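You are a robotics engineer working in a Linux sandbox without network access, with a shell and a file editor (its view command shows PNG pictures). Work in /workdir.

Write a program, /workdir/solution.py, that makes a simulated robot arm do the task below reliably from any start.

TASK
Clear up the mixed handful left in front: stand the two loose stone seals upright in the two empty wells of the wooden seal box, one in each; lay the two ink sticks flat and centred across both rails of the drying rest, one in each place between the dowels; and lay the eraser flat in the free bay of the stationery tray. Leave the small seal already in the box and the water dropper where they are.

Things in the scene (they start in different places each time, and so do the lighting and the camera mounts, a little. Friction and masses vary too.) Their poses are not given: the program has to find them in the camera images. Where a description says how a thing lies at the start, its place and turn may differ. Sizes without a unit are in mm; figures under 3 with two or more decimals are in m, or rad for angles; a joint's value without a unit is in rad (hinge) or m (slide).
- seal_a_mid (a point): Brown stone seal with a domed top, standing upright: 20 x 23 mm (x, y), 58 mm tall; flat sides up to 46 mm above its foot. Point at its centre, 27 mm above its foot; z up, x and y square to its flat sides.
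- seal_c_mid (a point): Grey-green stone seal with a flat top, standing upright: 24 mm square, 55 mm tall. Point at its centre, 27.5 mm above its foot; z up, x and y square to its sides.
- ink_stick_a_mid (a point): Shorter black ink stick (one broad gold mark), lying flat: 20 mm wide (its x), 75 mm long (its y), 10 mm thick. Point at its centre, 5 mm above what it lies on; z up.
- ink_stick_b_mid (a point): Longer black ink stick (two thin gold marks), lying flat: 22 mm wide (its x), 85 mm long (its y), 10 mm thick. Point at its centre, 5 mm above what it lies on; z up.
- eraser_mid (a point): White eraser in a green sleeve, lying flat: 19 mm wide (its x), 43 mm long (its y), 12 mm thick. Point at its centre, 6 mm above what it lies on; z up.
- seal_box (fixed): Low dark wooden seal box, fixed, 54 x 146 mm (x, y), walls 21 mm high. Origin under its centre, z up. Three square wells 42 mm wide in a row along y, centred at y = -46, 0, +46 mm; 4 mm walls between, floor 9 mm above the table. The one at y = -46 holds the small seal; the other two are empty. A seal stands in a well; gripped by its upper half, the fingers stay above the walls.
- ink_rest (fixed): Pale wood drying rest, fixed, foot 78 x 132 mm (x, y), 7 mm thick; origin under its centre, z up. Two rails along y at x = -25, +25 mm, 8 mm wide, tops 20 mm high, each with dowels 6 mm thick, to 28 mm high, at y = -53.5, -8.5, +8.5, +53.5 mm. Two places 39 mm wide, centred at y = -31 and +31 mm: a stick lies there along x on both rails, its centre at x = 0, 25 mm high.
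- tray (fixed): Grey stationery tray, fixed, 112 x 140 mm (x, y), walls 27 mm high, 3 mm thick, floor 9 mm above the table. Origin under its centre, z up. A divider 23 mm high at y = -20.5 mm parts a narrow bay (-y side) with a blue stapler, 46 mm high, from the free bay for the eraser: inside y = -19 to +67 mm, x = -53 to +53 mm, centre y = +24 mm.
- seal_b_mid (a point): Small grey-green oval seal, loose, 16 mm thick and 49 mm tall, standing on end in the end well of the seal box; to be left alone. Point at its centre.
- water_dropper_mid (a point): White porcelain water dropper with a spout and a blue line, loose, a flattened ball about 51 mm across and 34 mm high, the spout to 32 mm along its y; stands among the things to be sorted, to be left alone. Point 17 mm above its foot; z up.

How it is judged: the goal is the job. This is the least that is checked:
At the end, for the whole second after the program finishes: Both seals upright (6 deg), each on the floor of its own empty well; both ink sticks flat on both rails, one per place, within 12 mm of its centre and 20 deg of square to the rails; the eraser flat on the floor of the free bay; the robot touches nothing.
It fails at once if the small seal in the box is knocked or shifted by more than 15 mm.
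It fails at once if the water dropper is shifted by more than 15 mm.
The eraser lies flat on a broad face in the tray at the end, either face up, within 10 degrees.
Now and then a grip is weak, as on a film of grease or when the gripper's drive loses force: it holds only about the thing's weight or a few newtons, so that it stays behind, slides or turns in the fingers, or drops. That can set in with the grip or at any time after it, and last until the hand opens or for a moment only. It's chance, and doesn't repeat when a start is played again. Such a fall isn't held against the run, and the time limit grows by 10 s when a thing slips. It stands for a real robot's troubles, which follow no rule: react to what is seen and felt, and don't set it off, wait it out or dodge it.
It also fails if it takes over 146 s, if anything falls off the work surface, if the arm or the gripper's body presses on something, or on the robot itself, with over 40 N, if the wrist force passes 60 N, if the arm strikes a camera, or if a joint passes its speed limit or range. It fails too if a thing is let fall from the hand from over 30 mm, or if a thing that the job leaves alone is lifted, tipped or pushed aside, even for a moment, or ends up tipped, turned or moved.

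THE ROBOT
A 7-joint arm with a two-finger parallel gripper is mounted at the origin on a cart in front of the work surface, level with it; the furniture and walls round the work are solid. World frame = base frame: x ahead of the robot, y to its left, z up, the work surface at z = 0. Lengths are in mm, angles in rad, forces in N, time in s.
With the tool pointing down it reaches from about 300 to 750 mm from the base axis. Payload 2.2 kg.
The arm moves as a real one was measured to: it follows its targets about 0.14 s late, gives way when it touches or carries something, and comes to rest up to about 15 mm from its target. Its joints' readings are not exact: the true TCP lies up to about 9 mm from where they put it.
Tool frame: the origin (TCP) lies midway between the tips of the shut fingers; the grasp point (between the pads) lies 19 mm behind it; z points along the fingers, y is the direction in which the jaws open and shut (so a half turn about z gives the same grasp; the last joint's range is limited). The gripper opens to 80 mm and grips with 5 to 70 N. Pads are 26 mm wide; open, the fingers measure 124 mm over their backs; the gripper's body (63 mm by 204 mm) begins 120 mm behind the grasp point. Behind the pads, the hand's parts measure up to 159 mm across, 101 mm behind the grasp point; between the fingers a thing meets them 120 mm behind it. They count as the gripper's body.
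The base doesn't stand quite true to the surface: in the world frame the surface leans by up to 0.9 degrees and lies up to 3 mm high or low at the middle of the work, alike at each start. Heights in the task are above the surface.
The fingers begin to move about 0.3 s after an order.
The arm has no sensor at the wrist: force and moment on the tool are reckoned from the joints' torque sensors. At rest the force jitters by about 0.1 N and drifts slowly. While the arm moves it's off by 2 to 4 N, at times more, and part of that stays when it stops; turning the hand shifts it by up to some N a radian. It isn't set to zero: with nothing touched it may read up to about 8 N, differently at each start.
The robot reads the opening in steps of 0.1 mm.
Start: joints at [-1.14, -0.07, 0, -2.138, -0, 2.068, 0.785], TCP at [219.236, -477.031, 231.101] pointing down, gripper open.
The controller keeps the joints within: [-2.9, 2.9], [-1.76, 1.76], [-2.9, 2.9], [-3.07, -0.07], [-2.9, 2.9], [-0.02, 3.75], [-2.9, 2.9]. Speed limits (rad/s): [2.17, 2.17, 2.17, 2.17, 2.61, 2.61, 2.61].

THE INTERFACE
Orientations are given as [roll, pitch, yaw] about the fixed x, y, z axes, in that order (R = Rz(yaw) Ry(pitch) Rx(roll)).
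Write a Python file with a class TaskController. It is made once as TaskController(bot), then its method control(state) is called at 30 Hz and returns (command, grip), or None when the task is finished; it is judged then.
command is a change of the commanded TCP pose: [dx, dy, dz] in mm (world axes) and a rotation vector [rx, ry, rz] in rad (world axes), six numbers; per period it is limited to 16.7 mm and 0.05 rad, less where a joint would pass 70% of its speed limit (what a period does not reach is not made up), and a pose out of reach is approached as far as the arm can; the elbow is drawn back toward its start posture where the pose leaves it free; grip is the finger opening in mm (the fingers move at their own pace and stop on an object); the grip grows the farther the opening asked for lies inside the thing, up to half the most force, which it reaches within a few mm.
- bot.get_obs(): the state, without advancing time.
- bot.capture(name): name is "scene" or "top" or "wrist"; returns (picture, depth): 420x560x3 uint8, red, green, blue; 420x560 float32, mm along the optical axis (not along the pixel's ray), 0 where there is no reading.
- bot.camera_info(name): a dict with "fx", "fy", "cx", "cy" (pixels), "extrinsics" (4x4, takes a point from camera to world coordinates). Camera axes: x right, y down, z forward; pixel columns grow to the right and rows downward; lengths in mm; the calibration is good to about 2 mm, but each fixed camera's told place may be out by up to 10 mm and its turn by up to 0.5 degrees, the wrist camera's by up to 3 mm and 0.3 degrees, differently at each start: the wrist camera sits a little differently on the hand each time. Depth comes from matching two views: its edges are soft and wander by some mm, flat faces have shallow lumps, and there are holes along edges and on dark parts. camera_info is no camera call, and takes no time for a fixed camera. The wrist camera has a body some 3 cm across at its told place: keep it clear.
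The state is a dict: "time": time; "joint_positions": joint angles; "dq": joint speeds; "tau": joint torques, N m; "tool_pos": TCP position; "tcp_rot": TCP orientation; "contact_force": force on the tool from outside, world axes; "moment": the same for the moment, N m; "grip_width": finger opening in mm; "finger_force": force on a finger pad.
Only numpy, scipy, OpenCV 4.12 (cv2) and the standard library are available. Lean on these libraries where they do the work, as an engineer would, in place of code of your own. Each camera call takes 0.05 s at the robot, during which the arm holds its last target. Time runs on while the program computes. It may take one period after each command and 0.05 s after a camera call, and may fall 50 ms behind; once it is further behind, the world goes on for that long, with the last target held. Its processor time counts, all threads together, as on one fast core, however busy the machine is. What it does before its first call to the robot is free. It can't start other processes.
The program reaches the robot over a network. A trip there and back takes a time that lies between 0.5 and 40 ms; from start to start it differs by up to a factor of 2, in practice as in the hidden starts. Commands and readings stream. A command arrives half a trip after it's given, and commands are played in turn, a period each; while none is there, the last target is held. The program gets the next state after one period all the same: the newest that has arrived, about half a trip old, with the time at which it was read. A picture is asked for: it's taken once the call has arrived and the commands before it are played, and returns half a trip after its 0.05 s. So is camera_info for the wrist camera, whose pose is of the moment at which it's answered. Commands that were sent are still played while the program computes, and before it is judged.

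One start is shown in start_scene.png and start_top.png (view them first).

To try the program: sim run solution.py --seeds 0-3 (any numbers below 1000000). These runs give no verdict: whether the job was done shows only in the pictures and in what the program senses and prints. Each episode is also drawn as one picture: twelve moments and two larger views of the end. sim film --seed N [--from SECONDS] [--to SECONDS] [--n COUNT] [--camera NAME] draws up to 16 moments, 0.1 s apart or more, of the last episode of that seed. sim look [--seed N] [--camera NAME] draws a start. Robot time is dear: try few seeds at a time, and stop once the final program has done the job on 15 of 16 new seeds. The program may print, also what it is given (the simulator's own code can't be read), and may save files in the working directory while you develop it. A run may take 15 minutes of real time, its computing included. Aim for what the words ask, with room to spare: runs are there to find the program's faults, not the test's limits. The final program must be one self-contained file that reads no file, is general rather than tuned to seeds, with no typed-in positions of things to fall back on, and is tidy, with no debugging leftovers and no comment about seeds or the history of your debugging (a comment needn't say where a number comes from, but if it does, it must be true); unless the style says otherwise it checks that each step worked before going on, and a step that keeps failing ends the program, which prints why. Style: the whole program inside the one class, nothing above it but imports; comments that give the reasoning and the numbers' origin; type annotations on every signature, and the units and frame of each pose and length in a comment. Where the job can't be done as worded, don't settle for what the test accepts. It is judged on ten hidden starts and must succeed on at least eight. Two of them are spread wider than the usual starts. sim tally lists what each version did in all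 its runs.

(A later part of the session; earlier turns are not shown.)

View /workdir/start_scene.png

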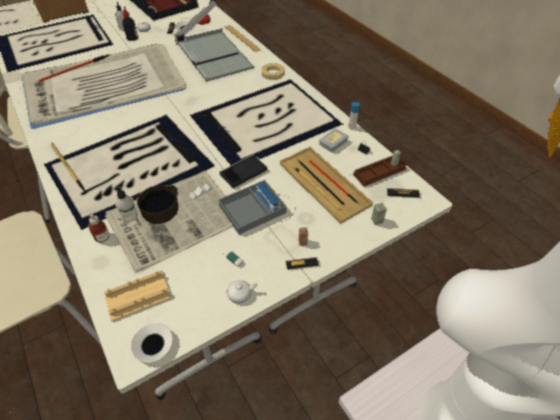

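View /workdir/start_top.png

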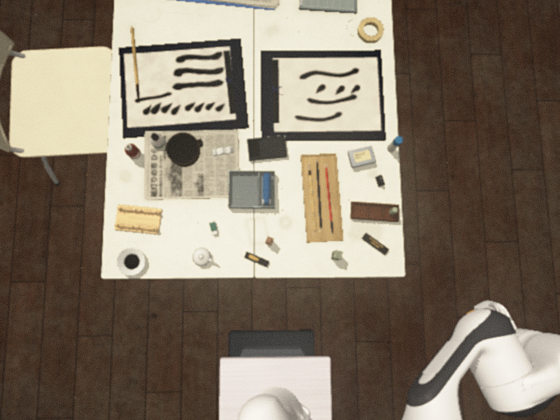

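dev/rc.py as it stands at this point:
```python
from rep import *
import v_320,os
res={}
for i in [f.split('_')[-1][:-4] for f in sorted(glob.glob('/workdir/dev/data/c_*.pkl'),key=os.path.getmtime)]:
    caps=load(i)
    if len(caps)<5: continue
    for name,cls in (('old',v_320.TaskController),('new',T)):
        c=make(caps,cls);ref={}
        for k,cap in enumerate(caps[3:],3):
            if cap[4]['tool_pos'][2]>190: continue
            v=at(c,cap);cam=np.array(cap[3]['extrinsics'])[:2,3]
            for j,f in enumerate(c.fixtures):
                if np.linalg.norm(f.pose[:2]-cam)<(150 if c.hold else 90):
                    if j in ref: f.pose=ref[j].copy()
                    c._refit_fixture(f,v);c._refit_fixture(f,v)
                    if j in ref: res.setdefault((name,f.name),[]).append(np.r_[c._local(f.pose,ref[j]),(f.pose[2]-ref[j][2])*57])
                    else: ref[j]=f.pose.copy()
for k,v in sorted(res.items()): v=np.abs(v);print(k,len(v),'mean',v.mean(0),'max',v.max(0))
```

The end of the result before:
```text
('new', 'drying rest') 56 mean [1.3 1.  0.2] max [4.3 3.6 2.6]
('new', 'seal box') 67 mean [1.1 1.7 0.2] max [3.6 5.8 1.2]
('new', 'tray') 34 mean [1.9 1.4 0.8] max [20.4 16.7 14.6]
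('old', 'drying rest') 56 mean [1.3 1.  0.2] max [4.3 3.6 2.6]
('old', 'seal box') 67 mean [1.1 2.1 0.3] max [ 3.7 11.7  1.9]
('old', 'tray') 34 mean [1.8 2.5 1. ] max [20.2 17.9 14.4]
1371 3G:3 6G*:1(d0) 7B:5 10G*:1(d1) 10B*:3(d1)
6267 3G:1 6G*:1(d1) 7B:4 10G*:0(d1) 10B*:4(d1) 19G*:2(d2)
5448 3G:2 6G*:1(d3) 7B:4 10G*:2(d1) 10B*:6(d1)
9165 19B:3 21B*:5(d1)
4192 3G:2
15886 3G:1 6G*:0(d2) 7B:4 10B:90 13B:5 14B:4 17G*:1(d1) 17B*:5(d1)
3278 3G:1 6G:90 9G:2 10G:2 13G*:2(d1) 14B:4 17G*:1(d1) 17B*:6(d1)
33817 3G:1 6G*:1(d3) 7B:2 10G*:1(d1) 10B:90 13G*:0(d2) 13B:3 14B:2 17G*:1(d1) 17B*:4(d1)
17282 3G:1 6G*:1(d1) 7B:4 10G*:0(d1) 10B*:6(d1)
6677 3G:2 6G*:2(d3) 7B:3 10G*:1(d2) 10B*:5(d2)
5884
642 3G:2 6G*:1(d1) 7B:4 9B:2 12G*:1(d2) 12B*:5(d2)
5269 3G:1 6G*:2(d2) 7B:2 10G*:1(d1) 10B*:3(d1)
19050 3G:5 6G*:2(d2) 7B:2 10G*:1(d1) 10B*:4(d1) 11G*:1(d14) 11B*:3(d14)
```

```bash
cd /workdir && export PYTHONPATH=dev:$PYTHONPATH && sed -i "s/^                    else: ref\[j\]=f.pose.copy()/                    else: ref[j]=f.pose.copy()\n                    if name=='new' and j==2: print(i,k,bool(c.hold),'dist',round(np.linalg.norm(f.pose[:2]-cam)),c._local(f.pose,cap[5]['fix'][2]),round((f.pose[2]-cap[5]['fix'][2][2])*57))/" dev/rc.py && python3 dev/rc.py | awk '{printf "%s | ",$0; if (NR%4==0) print ""}'; awk 'length>120' solution.py
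```

```text
1371 22 True dist 82 [1.8 8.5] 2 | 1371 23 True dist 87 [1.8 7.5] 2 | 1371 24 False dist 15 [1.3 4.3] 1 | 6267 8 True dist 102 [-0.4  5.7] -2 | 
6267 21 True dist 89 [-2.4  4.4] -2 | 6267 22 False dist 12 [2. 4.] -1 | 5448 8 True dist 96 [-3.   1.8] 0 | 5448 16 True dist 94 [-1.2  2.4] 0 | 
5448 21 True dist 88 [-0.5  1.2] 0 | 5448 22 False dist 16 [1.1 1.8] 0 | 9165 4 False dist 22 [1.4 1.4] 0 | 9165 5 False dist 24 [0.3 1.2] 0 | 
9165 6 True dist 99 [-1.  -0.1] 0 | 9165 7 True dist 139 [-1.   1.7] 0 | 9165 10 True dist 99 [-1.8  1.6] 1 | 9165 11 True dist 88 [0. 1.] 0 | 
9165 12 False dist 17 [0.6 0.5] 0 | 4192 16 True dist 87 [ 0.3 -0.8] 1 | 4192 17 False dist 16 [0.6 2.2] 1 | 15886 4 True dist 66 [-1.9  1.8] -2 | 
15886 33 True dist 90 [-1.   1.9] -2 | 15886 34 False dist 17 [0.1 3. ] -2 | 3278 19 True dist 118 [-2.8  6.3] -2 | 3278 26 True dist 142 [18.1 22.4] 13 | 
3278 30 True dist 77 [-2.5  7.6] -1 | 3278 31 True dist 87 [-1.4  5.3] -2 | 3278 32 False dist 14 [0.5 4.4] -1 | 33817 35 True dist 86 [2.5 5.8] -1 | 
33817 36 False dist 18 [0.7 4.7] 0 | 17282 4 True dist 72 [-3.8  4.8] 0 | 17282 21 True dist 92 [-2.5  3.5] 0 | 17282 22 False dist 15 [1.7 2.3] 1 | 
6677 12 True dist 113 [-2.   5.3] 1 | 6677 23 True dist 90 [-2.3  6.3] 1 | 6677 24 False dist 16 [1.7 0.6] 0 | 642 14 True dist 117 [-3.5  3.9] 1 | 
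642 18 True dist 133 [-2.3  3.9] 0 | 642 23 True dist 89 [-2.3  3.3] 0 | 642 24 False dist 14 [1.7 1.8] 1 | 5269 4 True dist 128 [-2.4  5.5] 1 | 
5269 8 True dist 95 [-4.8  4.8] 0 | 5269 12 True dist 99 [-1.8  5.2] 0 | 5269 21 True dist 87 [-2.3  3.3] 0 | 5269 22 False dist 16 [1.4 1.9] 1 | 
19050 19 True dist 157 [-0.4 10. ] 1 | 19050 24 True dist 88 [-1.4  8.6] 1 | 19050 25 False dist 18 [1.6 1.7] 1 | ('new', 'drying rest') 56 mean [1.3 1.  0.2] max [4.3 3.6 2.6] | 
('new', 'seal box') 67 mean [1.1 1.7 0.2] max [3.6 5.8 1.2] | ('new', 'tray') 34 mean [1.9 1.4 0.8] max [20.4 16.7 14.6] | ('old', 'drying rest') 56 mean [1.3 1.  0.2] max [4.3 3.6 2.6] | ('old', 'seal box') 67 mean [1.1 2.1 0.3] max [ 3.7 11.7  1.9] | 
('old', 'tray') 34 mean [1.8 2.5 1. ] max [20.2 17.9 14.4] |
```

```bash
cd /workdir && md5sum solution.py; sim run solution.py --seeds 326 | grep -v drawn; sim run solution.py --seeds 330-337 | grep -v drawn
```

```text
36e78dd4b4aa0f1c951811c59399b3b8  solution.py
seed 326: ran (95.69 s, 2.6 s of it while the program computed)
  peaks (forces smoothed over 0.04 s; joint_speed as a share of its limit): {'wrist_N': 8.04, 'joint_speed': 0.56}
  printed:
    94.2 s: done, all five things were seen in their places
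1 run
seed 330: ran (91.4 s, 2.73 s of it while the program computed)
  peaks (forces smoothed over 0.04 s; joint_speed as a share of its limit): {'wrist_N': 10.16, 'joint_speed': 0.58}
  printed:
    89.9 s: done, all five things were seen in their places
seed 331: ran (105.52 s, 2.88 s of it while the program computed)
  peaks (forces smoothed over 0.04 s; joint_speed as a share of its limit): {'wrist_N': 9.24, 'joint_speed': 0.57}
  printed:
    65.2 s: short ink stick: it slipped out of the fingers
    86.9 s: eraser: it slipped out of the fingers
    104.0 s: done, all five things were seen in their places
seed 332: ran (86.6 s, 2.82 s of it while the program computed)
  peaks (forces smoothed over 0.04 s; joint_speed as a share of its limit): {'wrist_N': 9.48, 'joint_speed': 0.55}
  printed:
    85.1 s: done, all five things were seen in their places
seed 333: ran (92.62 s, 2.58 s of it while the program computed)
  peaks (forces smoothed over 0.04 s; joint_speed as a share of its limit): {'wrist_N': 8.98, 'joint_speed': 0.56}
  printed:
    91.1 s: done, all five things were seen in their places
seed 334: ran (89.05 s, 2.77 s of it while the program computed)
  peaks (forces smoothed over 0.04 s; joint_speed as a share of its limit): {'wrist_N': 8.82, 'joint_speed': 0.51}
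  printed:
    87.5 s: done, all five things were seen in their places
seed 335: ran (95.9 s, 2.67 s of it while the program computed)
  peaks (forces smoothed over 0.04 s; joint_speed as a share of its limit): {'wrist_N': 8.67, 'joint_speed': 0.55}
  printed:
    94.4 s: done, all five things were seen in their places
seed 336: ran (85.53 s, 2.73 s of it while the program computed)
  peaks (forces smoothed over 0.04 s; joint_speed as a share of its limit): {'wrist_N': 8.53, 'joint_speed': 0.53}
  printed:
    84.0 s: done, all five things were seen in their places
seed 337: ran (87.02 s, 2.83 s of it while the program computed)
  peaks (forces smoothed over 0.04 s; joint_speed as a share of its limit): {'wrist_N': 8.04, 'joint_speed': 0.53}
  printed:
    85.5 s: done, all five things were seen in their places
8 run
```

```bash
cd /workdir && sim run solution.py --seeds 338-345 | grep -v drawn
```

```text
seed 338: ran (101.79 s, 2.78 s of it while the program computed)
  peaks (forces smoothed over 0.04 s; joint_speed as a share of its limit): {'wrist_N': 9.09, 'joint_speed': 0.47}
  printed:
    100.3 s: done, all five things were seen in their places
seed 339: ran (101.87 s, 2.94 s of it while the program computed)
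  peaks (forces smoothed over 0.04 s; joint_speed as a share of its limit): {'wrist_N': 6.89, 'joint_speed': 0.51}
  printed:
    48.8 s: long ink stick: it slipped out of the fingers
    100.4 s: done, all five things were seen in their places
seed 340: ran (88.06 s, 2.72 s of it while the program computed)
  peaks (forces smoothed over 0.04 s; joint_speed as a share of its limit): {'wrist_N': 7.37, 'joint_speed': 0.57}
  printed:
    86.5 s: done, all five things were seen in their places
seed 341: ran (92.94 s, 2.65 s of it while the program computed)
  peaks (forces smoothed over 0.04 s; joint_speed as a share of its limit): {'wrist_N': 7.78, 'joint_speed': 0.57}
  printed:
    91.4 s: done, all five things were seen in their places
seed 342: ran (89.12 s, 2.76 s of it while the program computed)
  peaks (forces smoothed over 0.04 s; joint_speed as a share of its limit): {'wrist_N': 8.96, 'joint_speed': 0.58}
  printed:
    87.6 s: done, all five things were seen in their places
seed 343: ran (101.97 s, 2.83 s of it while the program computed)
  peaks (forces smoothed over 0.04 s; joint_speed as a share of its limit): {'wrist_N': 6.94, 'joint_speed': 0.55}
  printed:
    100.4 s: done, all five things were seen in their places
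seed 344: ran (85.9 s, 2.69 s of it while the program computed)
  peaks (forces smoothed over 0.04 s; joint_speed as a share of its limit): {'wrist_N': 9.76, 'joint_speed': 0.51}
  printed:
    84.4 s: done, all five things were seen in their places
seed 345: ran (100.17 s, 2.73 s of it while the program computed)
  peaks (forces smoothed over 0.04 s; joint_speed as a share of its limit): {'wrist_N': 8.19, 'joint_speed': 0.55}
  printed:
    98.6 s: done, all five things were seen in their places
8 run
```

```bash
cd /workdir && for s in $(seq 330 345); do sim film --seed $s --camera top --n 2; done | awk '{print $2}' > dev/parts.txt; python3 -c "
import cv2
print(cv2.imread(open('dev/parts.txt').read().split()[0]).shape)"; cp $(head -1 dev/parts.txt) m.png; sim tally | tail -30
```

View /workdir/m.png

```text
(450, 1200, 3)
versions 1-12: 29 runs
version 13, dev/logged.py: 2 runs, on seeds 4,6; peak wrist force 5 N, highest fall 19 mm, largest shift of a thing to be left alone 0 mm
version 14, solution.py: 8 runs, on seeds 100-107; peak wrist force 9 N, highest fall 0 mm, largest shift of a thing to be left alone 0 mm
version 15, dev/logged.py: 1 runs, on seeds 103; peak wrist force 7 N, highest fall 18 mm, largest shift of a thing to be left alone 0 mm
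version 16, dev/logged.py: 20 runs, on seeds 200-219; peak wrist force 2 N, highest fall 0 mm, largest shift of a thing to be left alone 0 mm
version 17, dev/logged.py: 5 runs, on seeds 103,213,306,311,314; peak wrist force 45 N, highest fall 1 mm, largest shift of a thing to be left alone 0 mm
version 18, solution.py: 16 runs, on seeds 300-315; peak wrist force 60 N, highest fall 1 mm, largest shift of a thing to be left alone 0 mm
version 19, dev/logged.py: 1 runs, on seeds 306; peak wrist force 7 N, highest fall 0 mm, largest shift of a thing to be left alone 0 mm
version 20, dev/logged.py: 1 runs, on seeds 306; peak wrist force 2 N, highest fall 0 mm, largest shift of a thing to be left alone 0 mm
version 21, dev/logged.py: 2 runs, on seeds 311,314; peak wrist force 7 N, highest fall 0 mm, largest shift of a thing to be left alone 0 mm
version 22, solution.py: 8 runs, on seeds 320-327; peak wrist force 15 N, highest fall 0 mm, largest shift of a thing to be left alone 0 mm
version 23, dev/logged.py: 1 runs, on seeds 326; peak wrist force 8 N, highest fall 0 mm, largest shift of a thing to be left alone 0 mm
version 24, solution.py as it stands: 17 runs, on seeds 326,330-345; peak wrist force 10 N, highest fall 0 mm, largest shift of a thing to be left alone 0 mm
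```

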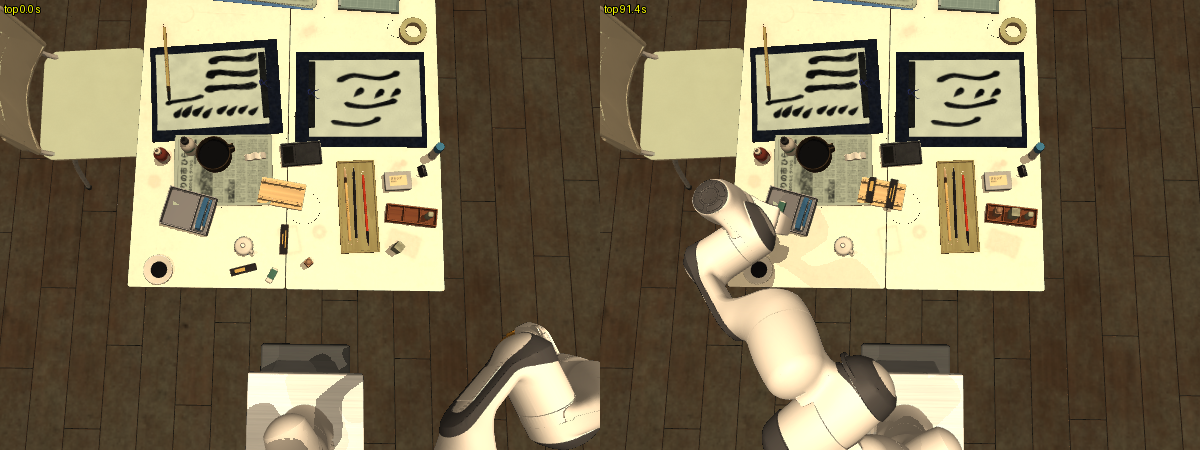

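```bash
cd /workdir && python3 -c "
import cv2,glob,numpy as np
P=open('dev/parts.txt').read().split();T=[]
for s,p in zip(range(330,346),P):
    a=cv2.resize(cv2.imread(p)[140:300,720:1060],None,fx=2,fy=2,interpolation=cv2.INTER_CUBIC)
    w=cv2.imread(sorted(glob.glob(f'pics/film_*_{s}.png'))[-1])[675:995,160:440]
    t=np.hstack([a,w]);cv2.putText(t,str(s),(5,25),0,.9,(255,0,255),2);T.append(t)
for k in (0,1): cv2.imwrite(f'm{k+1}.png',np.vstack([np.hstack(T[8*k+i:8*k+i+2]) for i in range(0,8,2)]))"
```

View /workdir/m1.png

View /workdir/m2.png

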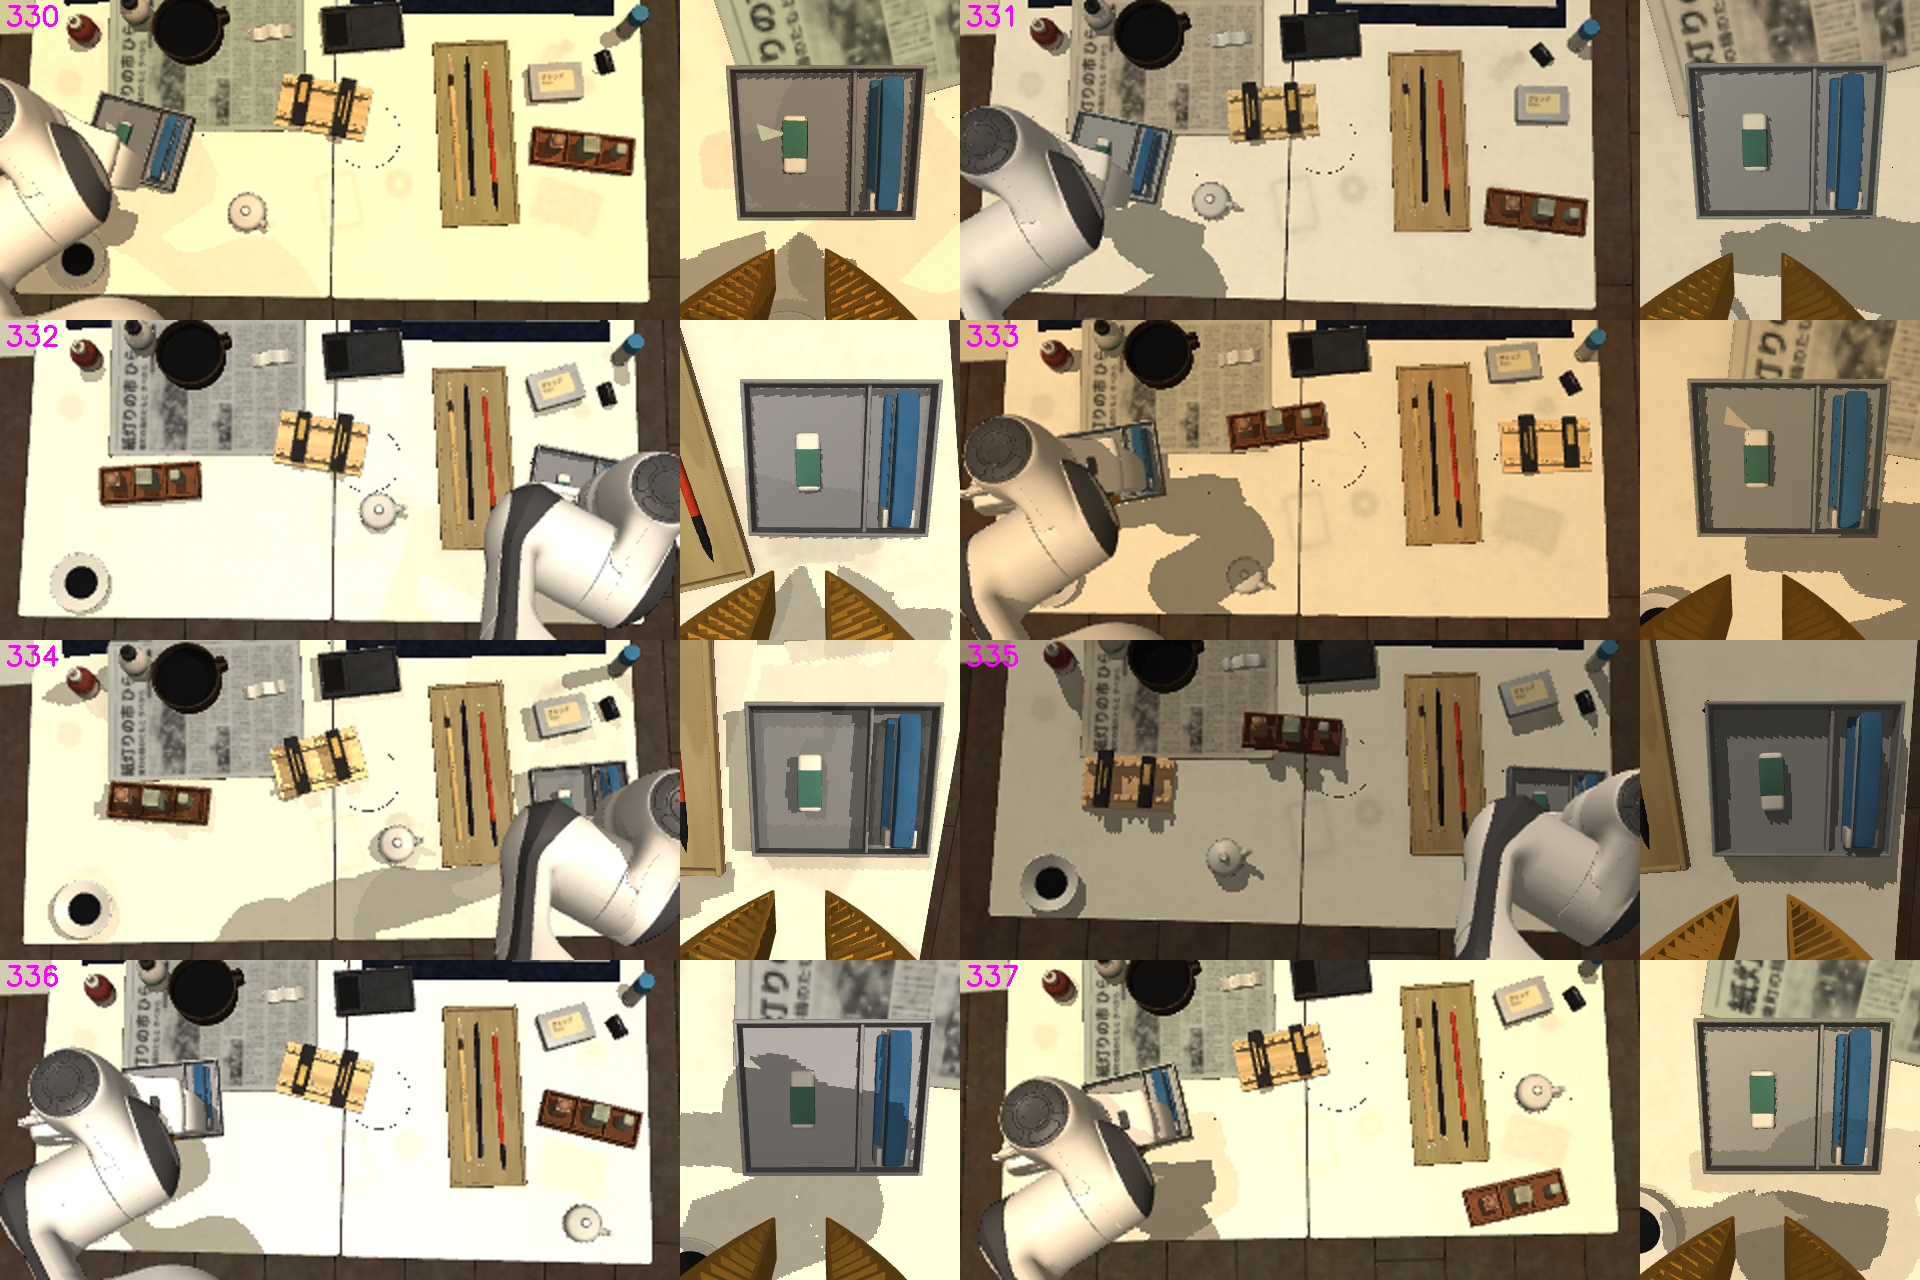

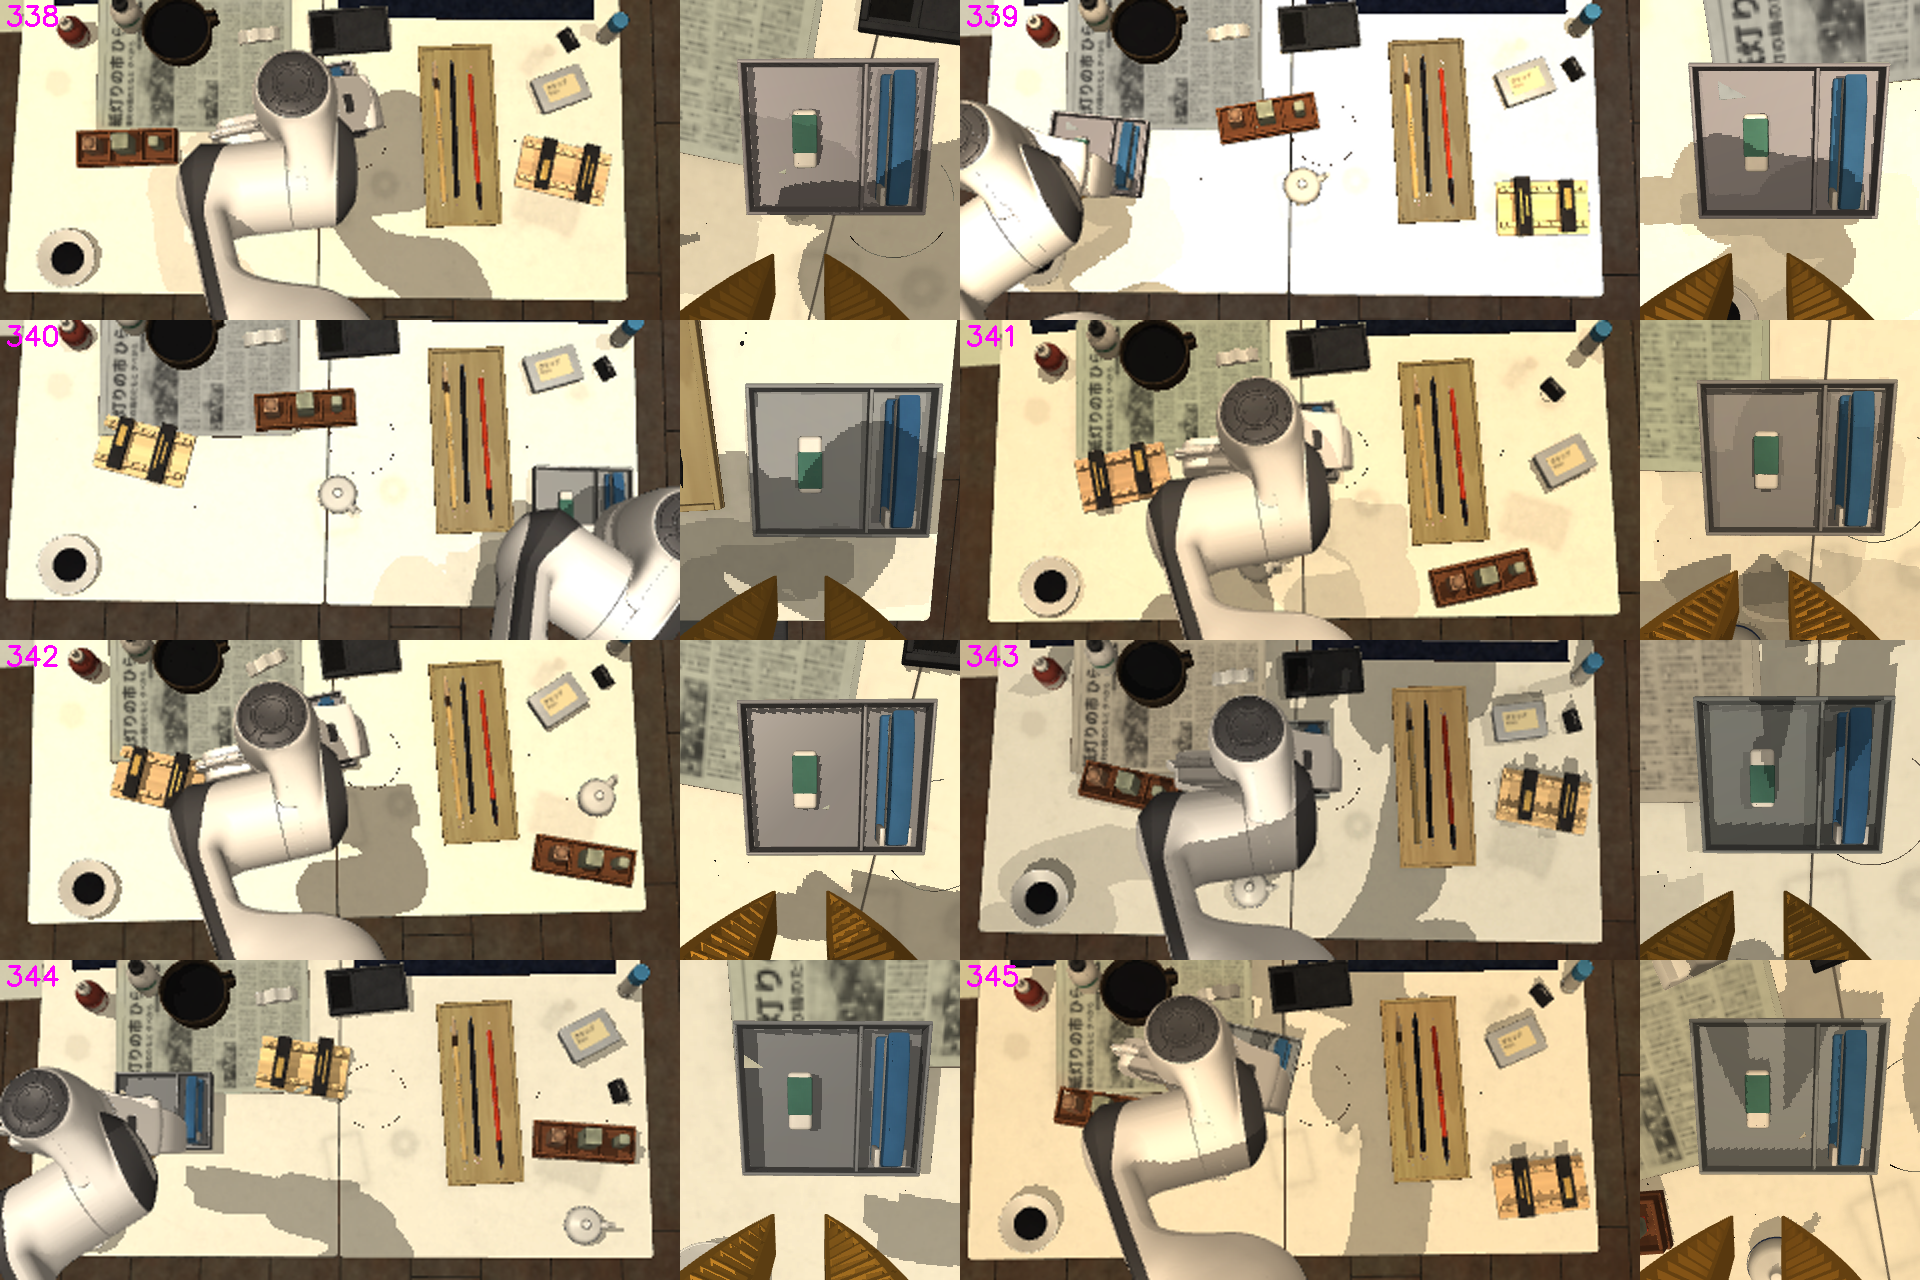

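```bash
cd /workdir && cp $(sim film --seed 345 --camera top --from 66 --to 84 --n 2 | awk '{print $2}') m.png; md5sum solution.py; awk 'length>120' solution.py | wc -l; grep -n -i -E "seed|open\(|pickle|TODO:" solution.py; sim tally | head -16
```

View /workdir/m.png

```text
36e78dd4b4aa0f1c951811c59399b3b8  solution.py
0
versions 1-12: 29 runs
version 13, dev/logged.py: 2 runs, on seeds 4,6; peak wrist force 5 N, highest fall 19 mm, largest shift of a thing to be left alone 0 mm
version 14, solution.py: 8 runs, on seeds 100-107; peak wrist force 9 N, highest fall 0 mm, largest shift of a thing to be left alone 0 mm
version 15, dev/logged.py: 1 runs, on seeds 103; peak wrist force 7 N, highest fall 18 mm, largest shift of a thing to be left alone 0 mm
version 16, dev/logged.py: 20 runs, on seeds 200-219; peak wrist force 2 N, highest fall 0 mm, largest shift of a thing to be left alone 0 mm
version 17, dev/logged.py: 5 runs, on seeds 103,213,306,311,314; peak wrist force 45 N, highest fall 1 mm, largest shift of a thing to be left alone 0 mm
version 18, solution.py: 16 runs, on seeds 300-315; peak wrist force 60 N, highest fall 1 mm, largest shift of a thing to be left alone 0 mm
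version 19, dev/logged.py: 1 runs, on seeds 306; peak wrist force 7 N, highest fall 0 mm, largest shift of a thing to be left alone 0 mm
version 20, dev/logged.py: 1 runs, on seeds 306; peak wrist force 2 N, highest fall 0 mm, largest shift of a thing to be left alone 0 mm
version 21, dev/logged.py: 2 runs, on seeds 311,314; peak wrist force 7 N, highest fall 0 mm, largest shift of a thing to be left alone 0 mm
version 22, solution.py: 8 runs, on seeds 320-327; peak wrist force 15 N, highest fall 0 mm, largest shift of a thing to be left alone 0 mm
version 23, dev/logged.py: 1 runs, on seeds 326; peak wrist force 8 N, highest fall 0 mm, largest shift of a thing to be left alone 0 mm
version 24, solution.py as it stands: 17 runs, on seeds 326,330-345; peak wrist force 10 N, highest fall 0 mm, largest shift of a thing to be left alone 0 mm
```

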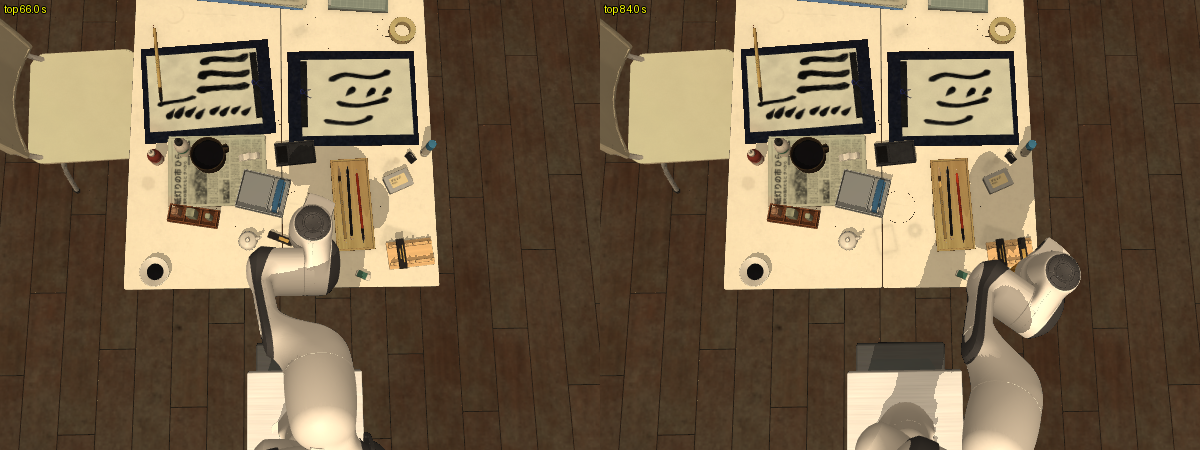

